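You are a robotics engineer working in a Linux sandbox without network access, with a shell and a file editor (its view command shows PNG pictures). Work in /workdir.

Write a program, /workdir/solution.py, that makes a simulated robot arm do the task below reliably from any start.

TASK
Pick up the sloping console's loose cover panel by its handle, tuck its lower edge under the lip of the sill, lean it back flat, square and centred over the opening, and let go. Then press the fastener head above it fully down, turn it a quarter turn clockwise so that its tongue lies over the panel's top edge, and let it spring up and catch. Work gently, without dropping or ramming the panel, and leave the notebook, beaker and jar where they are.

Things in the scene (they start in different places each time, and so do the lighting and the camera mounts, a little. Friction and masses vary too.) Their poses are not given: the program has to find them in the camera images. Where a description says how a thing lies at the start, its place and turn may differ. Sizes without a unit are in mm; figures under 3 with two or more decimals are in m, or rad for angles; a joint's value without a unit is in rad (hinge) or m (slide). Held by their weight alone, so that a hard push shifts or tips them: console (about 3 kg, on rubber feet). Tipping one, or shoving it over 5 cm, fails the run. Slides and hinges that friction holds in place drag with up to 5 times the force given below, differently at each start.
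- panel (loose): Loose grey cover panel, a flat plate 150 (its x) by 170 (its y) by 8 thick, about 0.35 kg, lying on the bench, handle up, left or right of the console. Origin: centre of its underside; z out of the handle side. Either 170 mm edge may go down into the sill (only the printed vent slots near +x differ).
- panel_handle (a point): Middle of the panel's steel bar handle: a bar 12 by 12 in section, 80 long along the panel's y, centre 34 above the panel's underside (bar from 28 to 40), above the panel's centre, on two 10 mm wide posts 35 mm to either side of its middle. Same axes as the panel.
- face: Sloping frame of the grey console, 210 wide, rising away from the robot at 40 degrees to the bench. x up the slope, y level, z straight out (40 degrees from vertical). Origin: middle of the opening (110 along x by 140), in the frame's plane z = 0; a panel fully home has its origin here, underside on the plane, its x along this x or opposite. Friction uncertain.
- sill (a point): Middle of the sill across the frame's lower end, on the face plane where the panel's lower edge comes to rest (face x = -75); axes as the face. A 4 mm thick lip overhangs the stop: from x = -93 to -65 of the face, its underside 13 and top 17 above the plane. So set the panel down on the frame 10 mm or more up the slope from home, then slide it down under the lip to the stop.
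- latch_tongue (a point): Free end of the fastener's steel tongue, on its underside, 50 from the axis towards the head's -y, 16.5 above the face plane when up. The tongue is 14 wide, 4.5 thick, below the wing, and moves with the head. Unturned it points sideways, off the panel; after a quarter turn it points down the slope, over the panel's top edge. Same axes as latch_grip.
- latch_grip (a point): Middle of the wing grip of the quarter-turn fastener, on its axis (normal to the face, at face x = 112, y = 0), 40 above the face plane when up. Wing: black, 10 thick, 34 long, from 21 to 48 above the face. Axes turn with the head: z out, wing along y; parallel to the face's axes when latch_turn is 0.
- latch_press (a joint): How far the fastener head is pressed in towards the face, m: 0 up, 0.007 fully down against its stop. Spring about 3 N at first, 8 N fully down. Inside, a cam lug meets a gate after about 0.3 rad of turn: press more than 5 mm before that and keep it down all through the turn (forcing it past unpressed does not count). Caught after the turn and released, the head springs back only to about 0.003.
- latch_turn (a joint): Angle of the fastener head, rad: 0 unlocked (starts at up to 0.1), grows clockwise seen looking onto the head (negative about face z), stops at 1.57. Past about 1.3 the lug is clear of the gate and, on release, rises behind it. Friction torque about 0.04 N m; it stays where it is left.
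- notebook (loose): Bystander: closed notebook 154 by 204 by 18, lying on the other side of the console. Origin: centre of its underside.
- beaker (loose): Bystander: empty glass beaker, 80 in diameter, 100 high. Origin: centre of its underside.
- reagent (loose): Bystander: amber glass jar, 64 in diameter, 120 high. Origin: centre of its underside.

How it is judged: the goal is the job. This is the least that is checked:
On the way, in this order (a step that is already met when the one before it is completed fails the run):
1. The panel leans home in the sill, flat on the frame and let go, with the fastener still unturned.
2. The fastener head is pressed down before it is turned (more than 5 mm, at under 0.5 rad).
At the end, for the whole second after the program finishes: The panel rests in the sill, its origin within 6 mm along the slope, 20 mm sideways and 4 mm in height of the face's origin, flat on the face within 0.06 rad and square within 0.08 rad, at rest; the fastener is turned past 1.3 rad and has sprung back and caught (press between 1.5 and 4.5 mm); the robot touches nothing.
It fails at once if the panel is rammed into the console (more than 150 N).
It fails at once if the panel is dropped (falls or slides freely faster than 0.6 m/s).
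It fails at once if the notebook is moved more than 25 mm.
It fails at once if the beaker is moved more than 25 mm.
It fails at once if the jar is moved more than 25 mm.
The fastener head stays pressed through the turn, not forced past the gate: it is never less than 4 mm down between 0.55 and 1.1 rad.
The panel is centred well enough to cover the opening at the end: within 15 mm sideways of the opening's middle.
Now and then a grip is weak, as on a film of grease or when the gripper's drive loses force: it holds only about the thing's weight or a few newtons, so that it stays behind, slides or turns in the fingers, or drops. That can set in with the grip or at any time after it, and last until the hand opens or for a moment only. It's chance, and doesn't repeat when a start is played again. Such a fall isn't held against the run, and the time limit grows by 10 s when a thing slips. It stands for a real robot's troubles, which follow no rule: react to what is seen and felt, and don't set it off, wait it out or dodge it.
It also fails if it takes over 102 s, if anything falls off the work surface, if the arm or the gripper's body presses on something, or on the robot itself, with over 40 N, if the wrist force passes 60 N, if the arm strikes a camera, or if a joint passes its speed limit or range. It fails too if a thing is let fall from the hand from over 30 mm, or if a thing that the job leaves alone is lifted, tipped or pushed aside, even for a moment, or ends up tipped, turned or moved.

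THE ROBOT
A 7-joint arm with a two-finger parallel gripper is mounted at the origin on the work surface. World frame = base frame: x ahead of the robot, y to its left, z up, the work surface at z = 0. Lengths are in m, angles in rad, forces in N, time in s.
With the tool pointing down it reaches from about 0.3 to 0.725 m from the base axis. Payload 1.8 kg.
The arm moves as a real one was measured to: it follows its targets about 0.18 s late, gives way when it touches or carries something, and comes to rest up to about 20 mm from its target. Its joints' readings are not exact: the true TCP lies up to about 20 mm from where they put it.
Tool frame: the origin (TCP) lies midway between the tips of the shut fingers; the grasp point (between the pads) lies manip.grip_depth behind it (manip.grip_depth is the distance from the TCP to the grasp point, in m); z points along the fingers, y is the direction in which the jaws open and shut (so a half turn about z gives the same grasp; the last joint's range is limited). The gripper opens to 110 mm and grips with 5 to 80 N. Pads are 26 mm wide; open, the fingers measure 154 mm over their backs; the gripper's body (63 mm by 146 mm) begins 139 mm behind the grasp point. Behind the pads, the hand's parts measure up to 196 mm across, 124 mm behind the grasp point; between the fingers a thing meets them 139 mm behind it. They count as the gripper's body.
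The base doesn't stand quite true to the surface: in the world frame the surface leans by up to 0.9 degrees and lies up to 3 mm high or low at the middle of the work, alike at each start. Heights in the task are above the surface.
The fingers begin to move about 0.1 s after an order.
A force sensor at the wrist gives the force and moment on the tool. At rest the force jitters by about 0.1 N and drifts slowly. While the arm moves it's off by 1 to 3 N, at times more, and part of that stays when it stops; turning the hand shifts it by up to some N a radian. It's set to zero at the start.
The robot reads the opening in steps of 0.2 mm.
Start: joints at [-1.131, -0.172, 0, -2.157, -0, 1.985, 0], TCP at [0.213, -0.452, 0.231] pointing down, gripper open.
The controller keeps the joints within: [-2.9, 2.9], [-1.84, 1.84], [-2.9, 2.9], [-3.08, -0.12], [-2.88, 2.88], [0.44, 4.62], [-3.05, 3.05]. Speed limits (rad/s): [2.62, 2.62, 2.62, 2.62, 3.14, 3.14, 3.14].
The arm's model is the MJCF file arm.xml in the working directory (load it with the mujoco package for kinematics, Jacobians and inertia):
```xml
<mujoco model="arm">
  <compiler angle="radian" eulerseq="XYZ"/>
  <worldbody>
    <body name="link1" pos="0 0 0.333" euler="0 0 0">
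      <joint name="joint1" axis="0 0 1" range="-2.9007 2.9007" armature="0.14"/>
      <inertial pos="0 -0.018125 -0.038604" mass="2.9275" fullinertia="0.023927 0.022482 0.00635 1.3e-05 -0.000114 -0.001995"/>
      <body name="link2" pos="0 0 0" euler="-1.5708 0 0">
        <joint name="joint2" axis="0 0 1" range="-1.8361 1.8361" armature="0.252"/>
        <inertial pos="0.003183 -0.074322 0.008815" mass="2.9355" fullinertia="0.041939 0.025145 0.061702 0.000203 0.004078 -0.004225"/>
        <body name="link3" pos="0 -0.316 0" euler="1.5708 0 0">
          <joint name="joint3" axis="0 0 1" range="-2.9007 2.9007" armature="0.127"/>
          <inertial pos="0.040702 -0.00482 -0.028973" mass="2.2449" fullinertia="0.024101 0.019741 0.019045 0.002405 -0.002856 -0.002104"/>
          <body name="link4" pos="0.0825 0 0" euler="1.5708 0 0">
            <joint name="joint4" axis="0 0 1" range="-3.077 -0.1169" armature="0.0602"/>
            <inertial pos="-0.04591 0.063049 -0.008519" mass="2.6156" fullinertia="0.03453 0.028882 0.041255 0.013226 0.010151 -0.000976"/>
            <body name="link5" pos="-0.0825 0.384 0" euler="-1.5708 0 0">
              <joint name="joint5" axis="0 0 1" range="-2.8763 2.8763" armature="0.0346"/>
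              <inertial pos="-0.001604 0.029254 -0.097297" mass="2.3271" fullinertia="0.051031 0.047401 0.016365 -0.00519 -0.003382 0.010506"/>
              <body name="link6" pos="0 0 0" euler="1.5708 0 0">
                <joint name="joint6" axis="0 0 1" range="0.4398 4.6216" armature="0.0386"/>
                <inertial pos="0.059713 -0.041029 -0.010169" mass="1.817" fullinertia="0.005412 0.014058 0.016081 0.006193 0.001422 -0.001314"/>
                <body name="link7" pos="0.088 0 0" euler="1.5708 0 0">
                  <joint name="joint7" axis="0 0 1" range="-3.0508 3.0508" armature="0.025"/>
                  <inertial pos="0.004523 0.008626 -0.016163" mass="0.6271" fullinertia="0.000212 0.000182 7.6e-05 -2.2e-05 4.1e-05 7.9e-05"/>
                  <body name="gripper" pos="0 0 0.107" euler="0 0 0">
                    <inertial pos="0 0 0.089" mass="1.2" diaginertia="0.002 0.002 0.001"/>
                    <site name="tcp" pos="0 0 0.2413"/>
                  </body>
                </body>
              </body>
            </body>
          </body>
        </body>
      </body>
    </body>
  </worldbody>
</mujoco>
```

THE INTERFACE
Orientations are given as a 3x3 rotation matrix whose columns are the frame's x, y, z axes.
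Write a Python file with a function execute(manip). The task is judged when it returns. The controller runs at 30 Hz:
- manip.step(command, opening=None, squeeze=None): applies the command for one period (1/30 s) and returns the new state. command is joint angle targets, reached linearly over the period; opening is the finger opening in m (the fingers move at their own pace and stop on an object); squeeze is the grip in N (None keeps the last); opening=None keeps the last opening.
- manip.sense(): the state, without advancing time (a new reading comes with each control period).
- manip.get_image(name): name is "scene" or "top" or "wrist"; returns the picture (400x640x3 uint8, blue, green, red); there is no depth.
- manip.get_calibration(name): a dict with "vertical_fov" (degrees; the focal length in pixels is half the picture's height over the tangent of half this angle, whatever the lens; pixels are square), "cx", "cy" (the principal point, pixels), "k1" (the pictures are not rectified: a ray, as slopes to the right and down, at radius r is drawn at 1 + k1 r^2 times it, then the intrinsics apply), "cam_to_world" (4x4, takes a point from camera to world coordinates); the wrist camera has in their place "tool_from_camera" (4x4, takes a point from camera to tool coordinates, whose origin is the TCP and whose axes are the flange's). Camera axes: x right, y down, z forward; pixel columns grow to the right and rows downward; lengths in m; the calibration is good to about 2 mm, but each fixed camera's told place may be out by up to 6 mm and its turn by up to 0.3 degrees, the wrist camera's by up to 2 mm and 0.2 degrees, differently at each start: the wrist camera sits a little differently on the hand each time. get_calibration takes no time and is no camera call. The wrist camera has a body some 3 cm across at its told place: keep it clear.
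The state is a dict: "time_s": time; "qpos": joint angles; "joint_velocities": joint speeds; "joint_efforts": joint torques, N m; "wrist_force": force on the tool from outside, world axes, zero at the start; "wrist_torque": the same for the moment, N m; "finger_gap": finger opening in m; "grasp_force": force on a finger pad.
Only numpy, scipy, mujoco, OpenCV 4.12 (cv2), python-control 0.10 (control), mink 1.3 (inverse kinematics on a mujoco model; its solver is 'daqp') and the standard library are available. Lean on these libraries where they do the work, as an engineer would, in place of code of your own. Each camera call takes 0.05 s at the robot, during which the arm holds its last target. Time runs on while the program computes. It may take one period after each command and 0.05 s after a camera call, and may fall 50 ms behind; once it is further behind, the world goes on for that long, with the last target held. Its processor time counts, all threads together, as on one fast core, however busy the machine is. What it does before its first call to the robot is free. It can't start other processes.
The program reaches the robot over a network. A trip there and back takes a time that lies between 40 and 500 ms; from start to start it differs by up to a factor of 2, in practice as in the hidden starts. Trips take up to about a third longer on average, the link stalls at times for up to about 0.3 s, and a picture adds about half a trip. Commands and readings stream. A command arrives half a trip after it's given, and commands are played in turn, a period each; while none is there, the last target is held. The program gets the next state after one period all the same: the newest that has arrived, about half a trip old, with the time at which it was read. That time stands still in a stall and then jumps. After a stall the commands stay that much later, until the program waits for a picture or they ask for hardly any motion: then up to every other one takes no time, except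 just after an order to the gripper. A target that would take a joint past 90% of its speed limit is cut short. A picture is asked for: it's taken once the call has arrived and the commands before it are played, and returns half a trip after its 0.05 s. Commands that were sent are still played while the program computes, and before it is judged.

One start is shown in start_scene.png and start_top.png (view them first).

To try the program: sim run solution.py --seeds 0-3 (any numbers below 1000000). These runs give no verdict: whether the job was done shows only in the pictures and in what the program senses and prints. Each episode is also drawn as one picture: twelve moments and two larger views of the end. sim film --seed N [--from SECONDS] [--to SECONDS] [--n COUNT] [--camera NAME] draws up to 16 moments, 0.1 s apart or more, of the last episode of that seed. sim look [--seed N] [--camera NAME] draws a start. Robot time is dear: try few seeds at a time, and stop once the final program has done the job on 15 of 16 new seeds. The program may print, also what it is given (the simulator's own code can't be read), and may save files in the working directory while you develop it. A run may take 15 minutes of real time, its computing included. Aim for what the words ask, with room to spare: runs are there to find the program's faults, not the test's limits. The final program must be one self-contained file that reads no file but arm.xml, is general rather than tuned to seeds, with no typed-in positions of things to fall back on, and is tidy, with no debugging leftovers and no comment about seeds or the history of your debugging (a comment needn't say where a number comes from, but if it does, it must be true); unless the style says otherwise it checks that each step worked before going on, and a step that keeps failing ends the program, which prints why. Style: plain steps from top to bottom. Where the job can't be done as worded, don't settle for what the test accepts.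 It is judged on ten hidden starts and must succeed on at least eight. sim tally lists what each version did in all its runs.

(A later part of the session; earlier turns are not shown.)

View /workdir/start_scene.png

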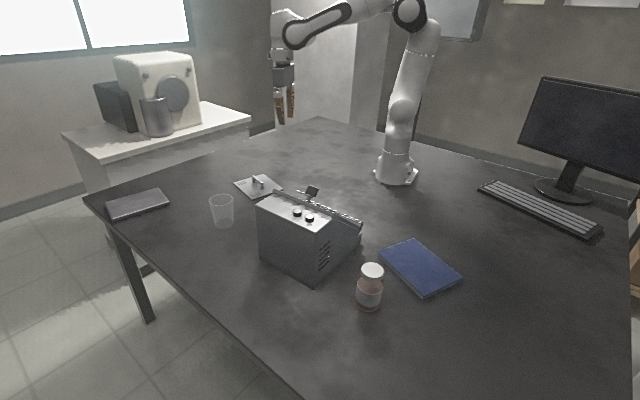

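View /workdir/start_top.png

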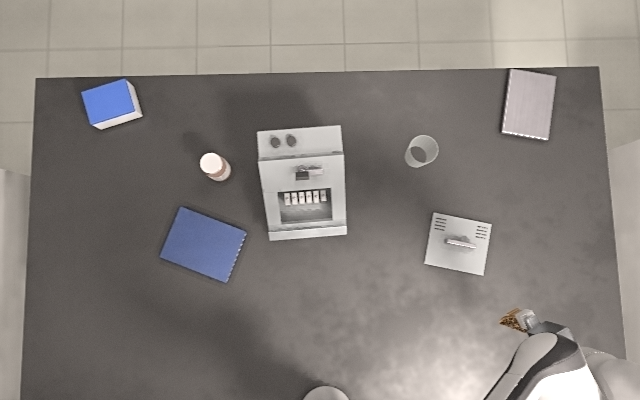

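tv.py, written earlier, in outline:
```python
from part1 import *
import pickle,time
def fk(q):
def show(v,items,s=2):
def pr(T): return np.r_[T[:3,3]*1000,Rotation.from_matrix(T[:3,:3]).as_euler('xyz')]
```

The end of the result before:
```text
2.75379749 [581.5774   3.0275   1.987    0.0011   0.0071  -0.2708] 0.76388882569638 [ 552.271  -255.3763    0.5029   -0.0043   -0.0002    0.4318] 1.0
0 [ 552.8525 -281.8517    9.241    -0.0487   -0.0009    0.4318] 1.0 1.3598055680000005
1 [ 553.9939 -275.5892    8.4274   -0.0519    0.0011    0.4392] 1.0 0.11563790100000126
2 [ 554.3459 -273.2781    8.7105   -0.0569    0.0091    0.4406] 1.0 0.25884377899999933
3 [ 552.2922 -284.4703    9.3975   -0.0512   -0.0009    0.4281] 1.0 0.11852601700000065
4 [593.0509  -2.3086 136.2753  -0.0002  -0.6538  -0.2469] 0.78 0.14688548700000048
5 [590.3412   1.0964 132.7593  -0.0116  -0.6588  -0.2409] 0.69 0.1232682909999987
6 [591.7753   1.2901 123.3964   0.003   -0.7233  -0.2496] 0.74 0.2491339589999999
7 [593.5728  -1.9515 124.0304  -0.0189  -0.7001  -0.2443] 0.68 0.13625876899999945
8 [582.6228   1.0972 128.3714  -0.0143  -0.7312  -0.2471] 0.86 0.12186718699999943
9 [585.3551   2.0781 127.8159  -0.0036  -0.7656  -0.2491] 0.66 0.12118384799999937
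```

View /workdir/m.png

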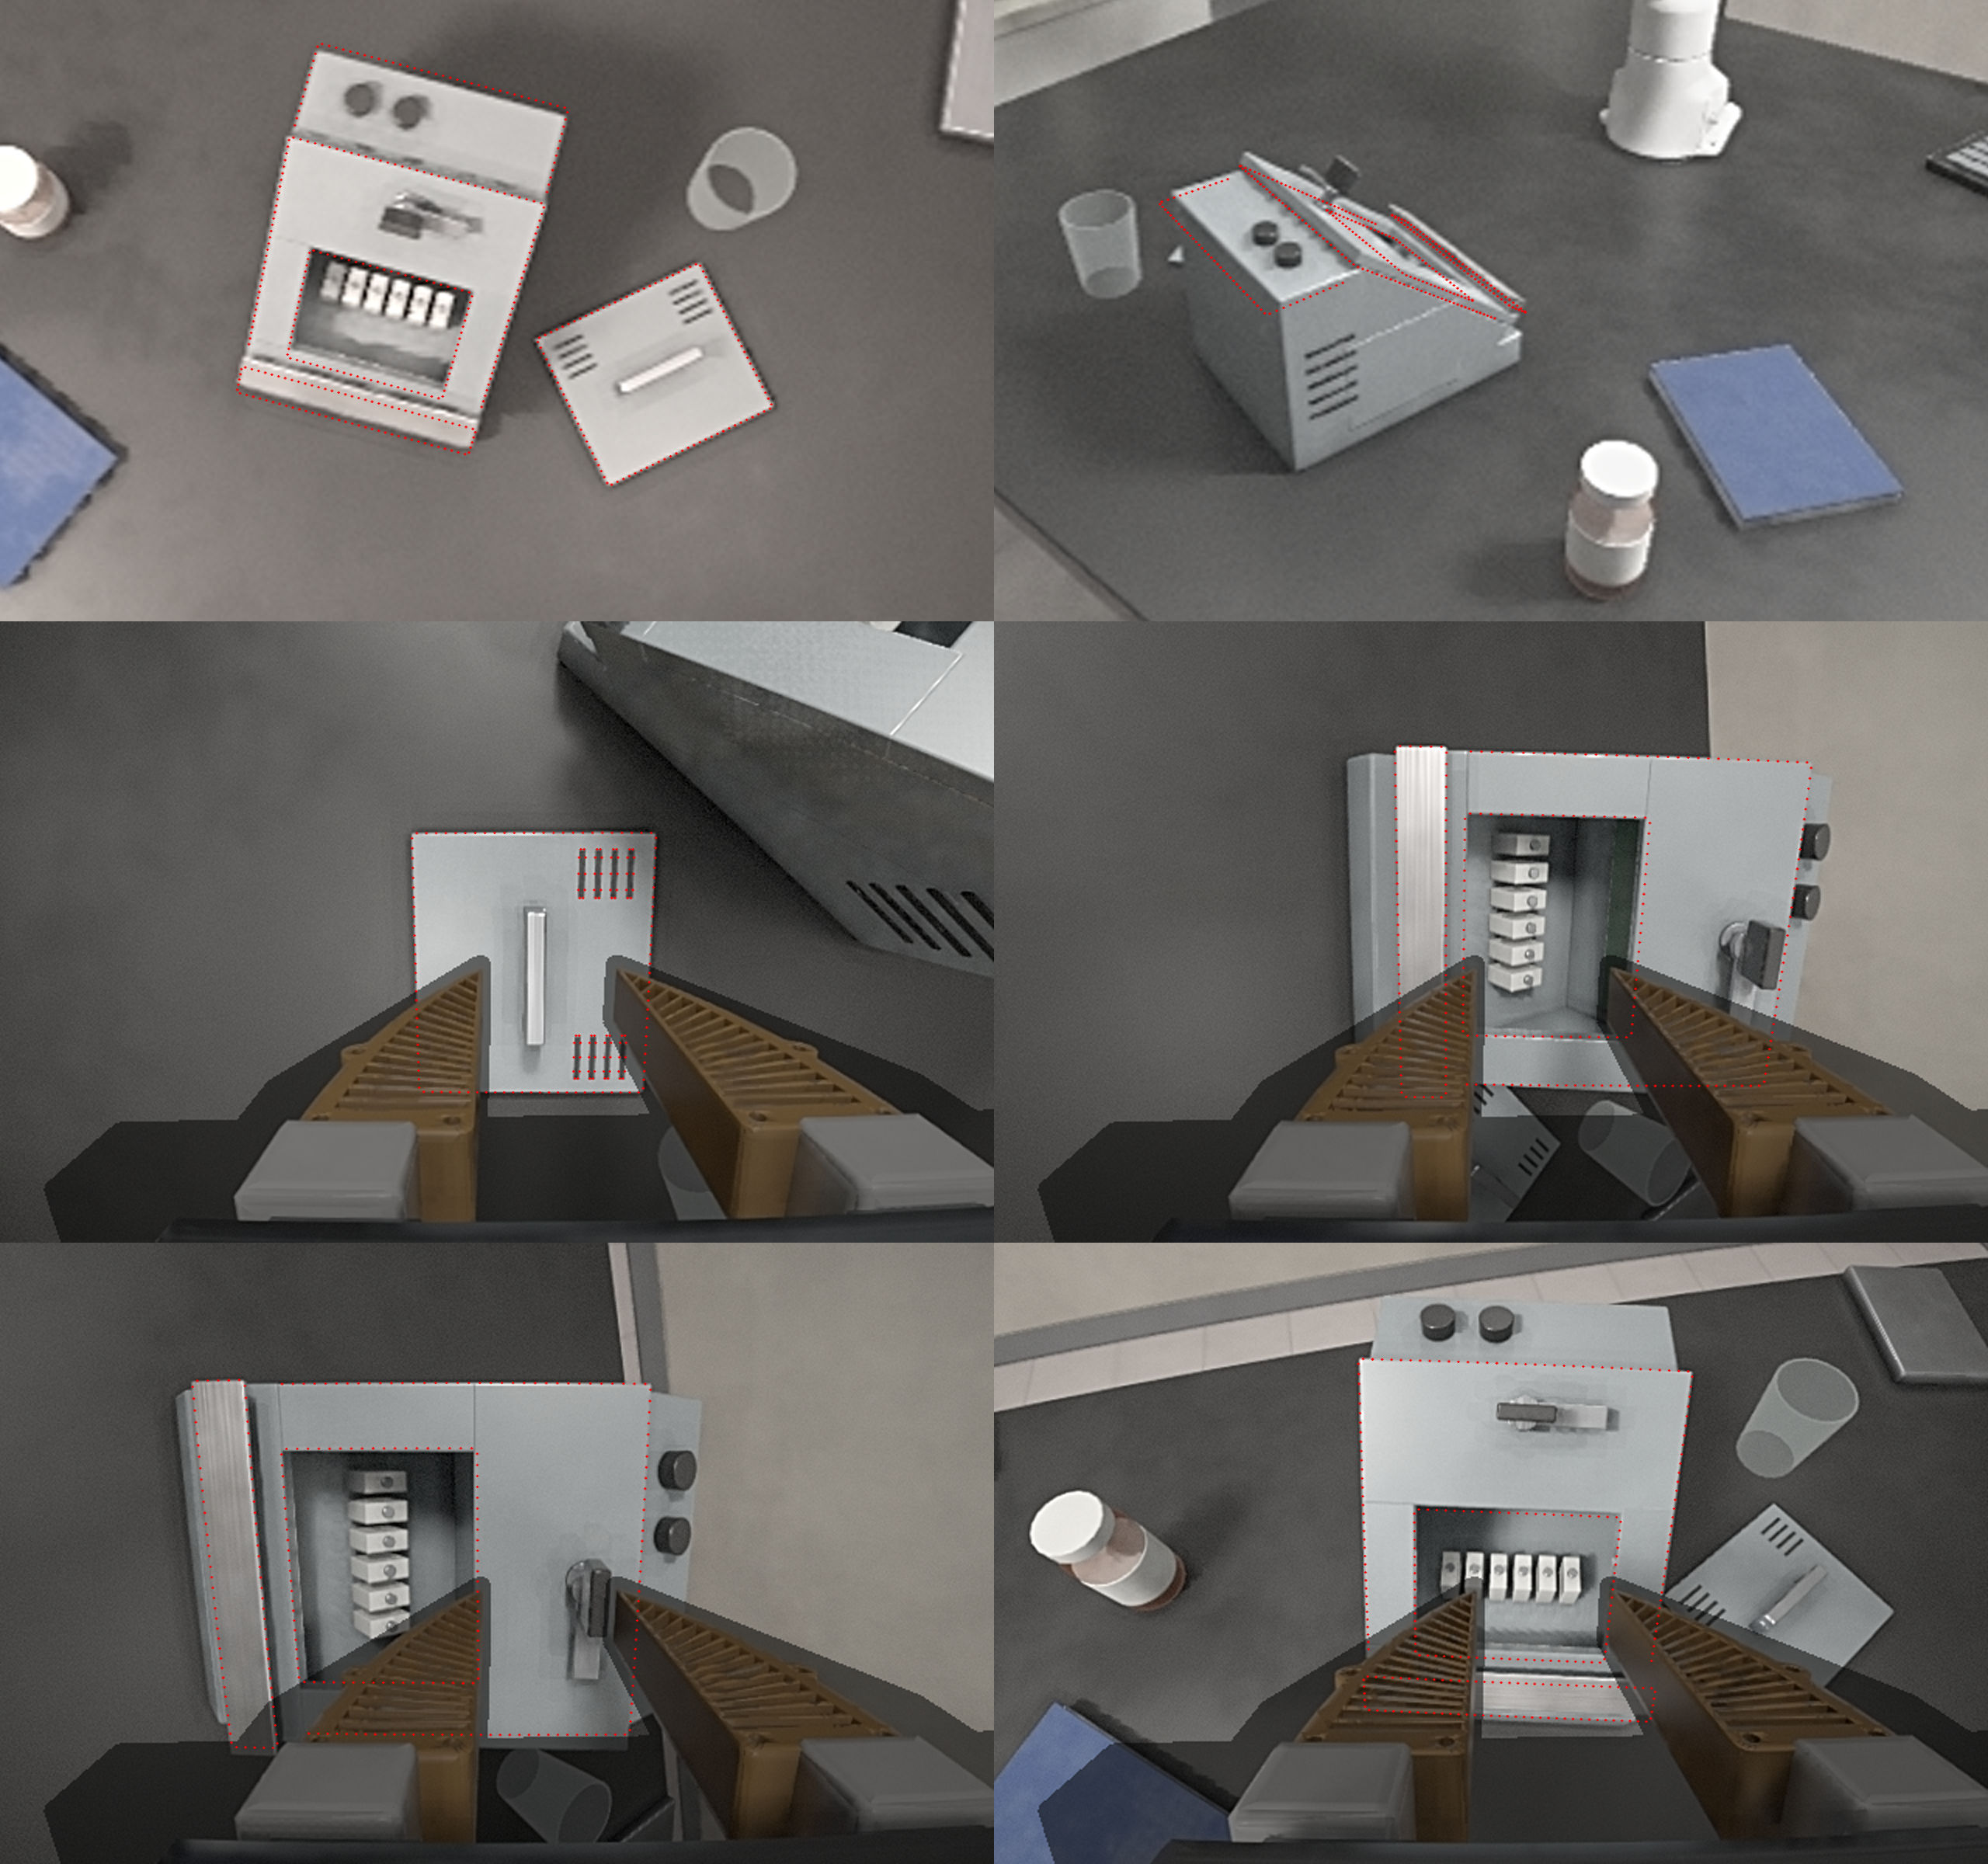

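```bash
cd /workdir; cat > m2.py <<'E'
from tv import *
log,ims=pickle.load(open('d/p1.pkl','rb'));o=pickle.load(open('d/p0.pkl','rb'))
g=pose(.59,0,.126)@spin(-.246)@slope(.7)
def groups(xt):
    return dict(oL=line((-55,70,0),(55,70,0),(0,-1,0)),oR=line((-55,-70,0),(55,-70,0),(0,1,0)),oT=line((55,-70,0),(55,70,0),(-1,0,0)),oB=line((-55,-70,0),(-55,70,0),(1,0,0)),
 lipB=line((-93,-105,17),(-93,105,17),(-1,0,0)),lipT=line((-65,-105,17),(-65,105,17),(1,0,0)),lipL=line((-93,105,17),(-65,105,17),(0,1,0)),top=line((xt,-105,0),(xt,105,0),(1,0,0),False),
 L=line((-55,105,0),(xt,105,0),(0,1,0),False),R=line((-55,-105,0),(xt,-105,0),(0,-1,0),False))
for xt in (144,145,146,147,148,150):
  print('xt',xt)
  for k in range(4,10):
    v=wv(*ims[k][0]['wrist'],ims[k][1]);G=groups(xt);e=np.vstack(list(G.values()))
    T,a=track(v,e,g,.02);print(k,pr(T),round(a,2))
out=[]
for k in (5,6,7,9):
    v=wv(*ims[k][0]['wrist'],ims[k][1]);G=groups(146);e=np.vstack(list(G.values()));T,a=track(v,e,g,.02)
    gx,gy=np.meshgrid(np.arange(-.13,.17,.0003),np.arange(.12,-.12,-.0003));u=v.project(T,np.stack([gx,gy,gx*0],-1).reshape(-1,3)).reshape(*gx.shape,2).astype(np.float32)
    im=cv2.remap(v.image,u,None,cv2.INTER_CUBIC)
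    for p in e[e[:,2]==0]: cv2.circle(im,(round((p[0]+.13)/.0003),round((.12-p[1])/.0003)),1,(0,0,255),-1)
    out.append(im[:800,:1000])
cv2.imwrite('m.png',np.vstack([np.hstack(out[:2]),np.hstack(out[2:])]))
E
OMP_NUM_THREADS=1 python3 m2.py
```

View /workdir/m.png

```text
xt 144
4 [592.437   -2.2416 138.1066  -0.0084  -0.7138  -0.2531] 0.84
5 [589.6587   1.2023 133.5989  -0.0144  -0.7179  -0.2494] 0.8
6 [587.4942   1.2565 130.8888  -0.0113  -0.7184  -0.2477] 0.82
7 [591.0592  -2.2547 130.8855  -0.0122  -0.728   -0.2479] 0.83
8 [581.6458  -1.526  137.9835   0.0743  -0.6865  -0.2536] 0.91
9 [590.0098   0.8872 131.5785  -0.0044  -0.7675  -0.2491] 0.74
xt 145
4 [592.5864  -2.2289 137.7426  -0.0083  -0.7041  -0.2524] 0.83
5 [589.8543   1.2594 133.2677  -0.0242  -0.7152  -0.2478] 0.83
6 [587.6464   1.2527 130.7606  -0.013   -0.7095  -0.2465] 0.79
7 [591.4915  -2.2097 129.5613  -0.0109  -0.7257  -0.2478] 0.82
8 [583.2419  -0.3129 134.8123   0.0223  -0.7011  -0.2499] 0.97
9 [589.5644   0.6165 130.2456   0.0048  -0.7842  -0.2476] 0.71
xt 146
4 [592.4667  -2.2127 137.688   -0.0051  -0.6911  -0.2514] 0.81
5 [589.9547   1.2487 133.1677  -0.0242  -0.7041  -0.2466] 0.8
6 [587.7523   1.3246 130.5226  -0.0231  -0.7081  -0.2446] 0.81
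7 [591.9151  -2.1805 128.3925  -0.0112  -0.7221  -0.2471] 0.81
8 [584.5867  -0.0254 131.923    0.0079  -0.724   -0.2496] 0.97
9 [589.1644   0.2868 128.9545   0.0143  -0.7985  -0.2456] 0.76
xt 147
4 [592.6954  -2.2543 137.2314  -0.0061  -0.6819  -0.2504] 0.81
5 [590.18     1.2235 132.9679  -0.0246  -0.695   -0.2448] 0.79
6 [587.9211   1.3299 130.2536  -0.0275  -0.7033  -0.2432] 0.77
7 [589.2165  -1.7404 143.8705  -0.0913  -0.5525  -0.2259] 0.67
8 [585.4244  -0.121  129.7378   0.0072  -0.7424  -0.2499] 1.0
9 [589.7575   0.1969 127.2243   0.0032  -0.8004  -0.245 ] 0.76
xt 148
4 [592.8273  -2.2768 136.943   -0.0039  -0.6724  -0.2493] 0.8
5 [590.2552   1.1455 132.964   -0.0172  -0.6801  -0.2433] 0.75
6 [588.1217   1.3425 130.0168  -0.0317  -0.6981  -0.2418] 0.75
7 [589.508   -1.6749 142.7704  -0.0918  -0.5476  -0.2258] 0.66
8 [585.8209  -0.1892 127.9799   0.0048  -0.7562  -0.249 ] 1.0
9 [590.3448   0.237  125.6097  -0.0124  -0.7995  -0.2442] 0.75
xt 150
4 [592.9981  -2.3026 136.3319  -0.0011  -0.6535  -0.2467] 0.77
5 [590.2252   1.0715 132.9063  -0.0076  -0.6559  -0.2407] 0.69
6 [588.2888   1.5497 129.5349  -0.0535  -0.7022  -0.2398] 0.69
7 [589.949   -1.5716 141.4265  -0.0976  -0.5398  -0.2242] 0.62
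8 [582.2811   0.8693 128.6858  -0.0038  -0.7285  -0.2482] 0.86
9 [585.2967   2.0512 127.8569  -0.001   -0.7654  -0.2494] 0.64
```

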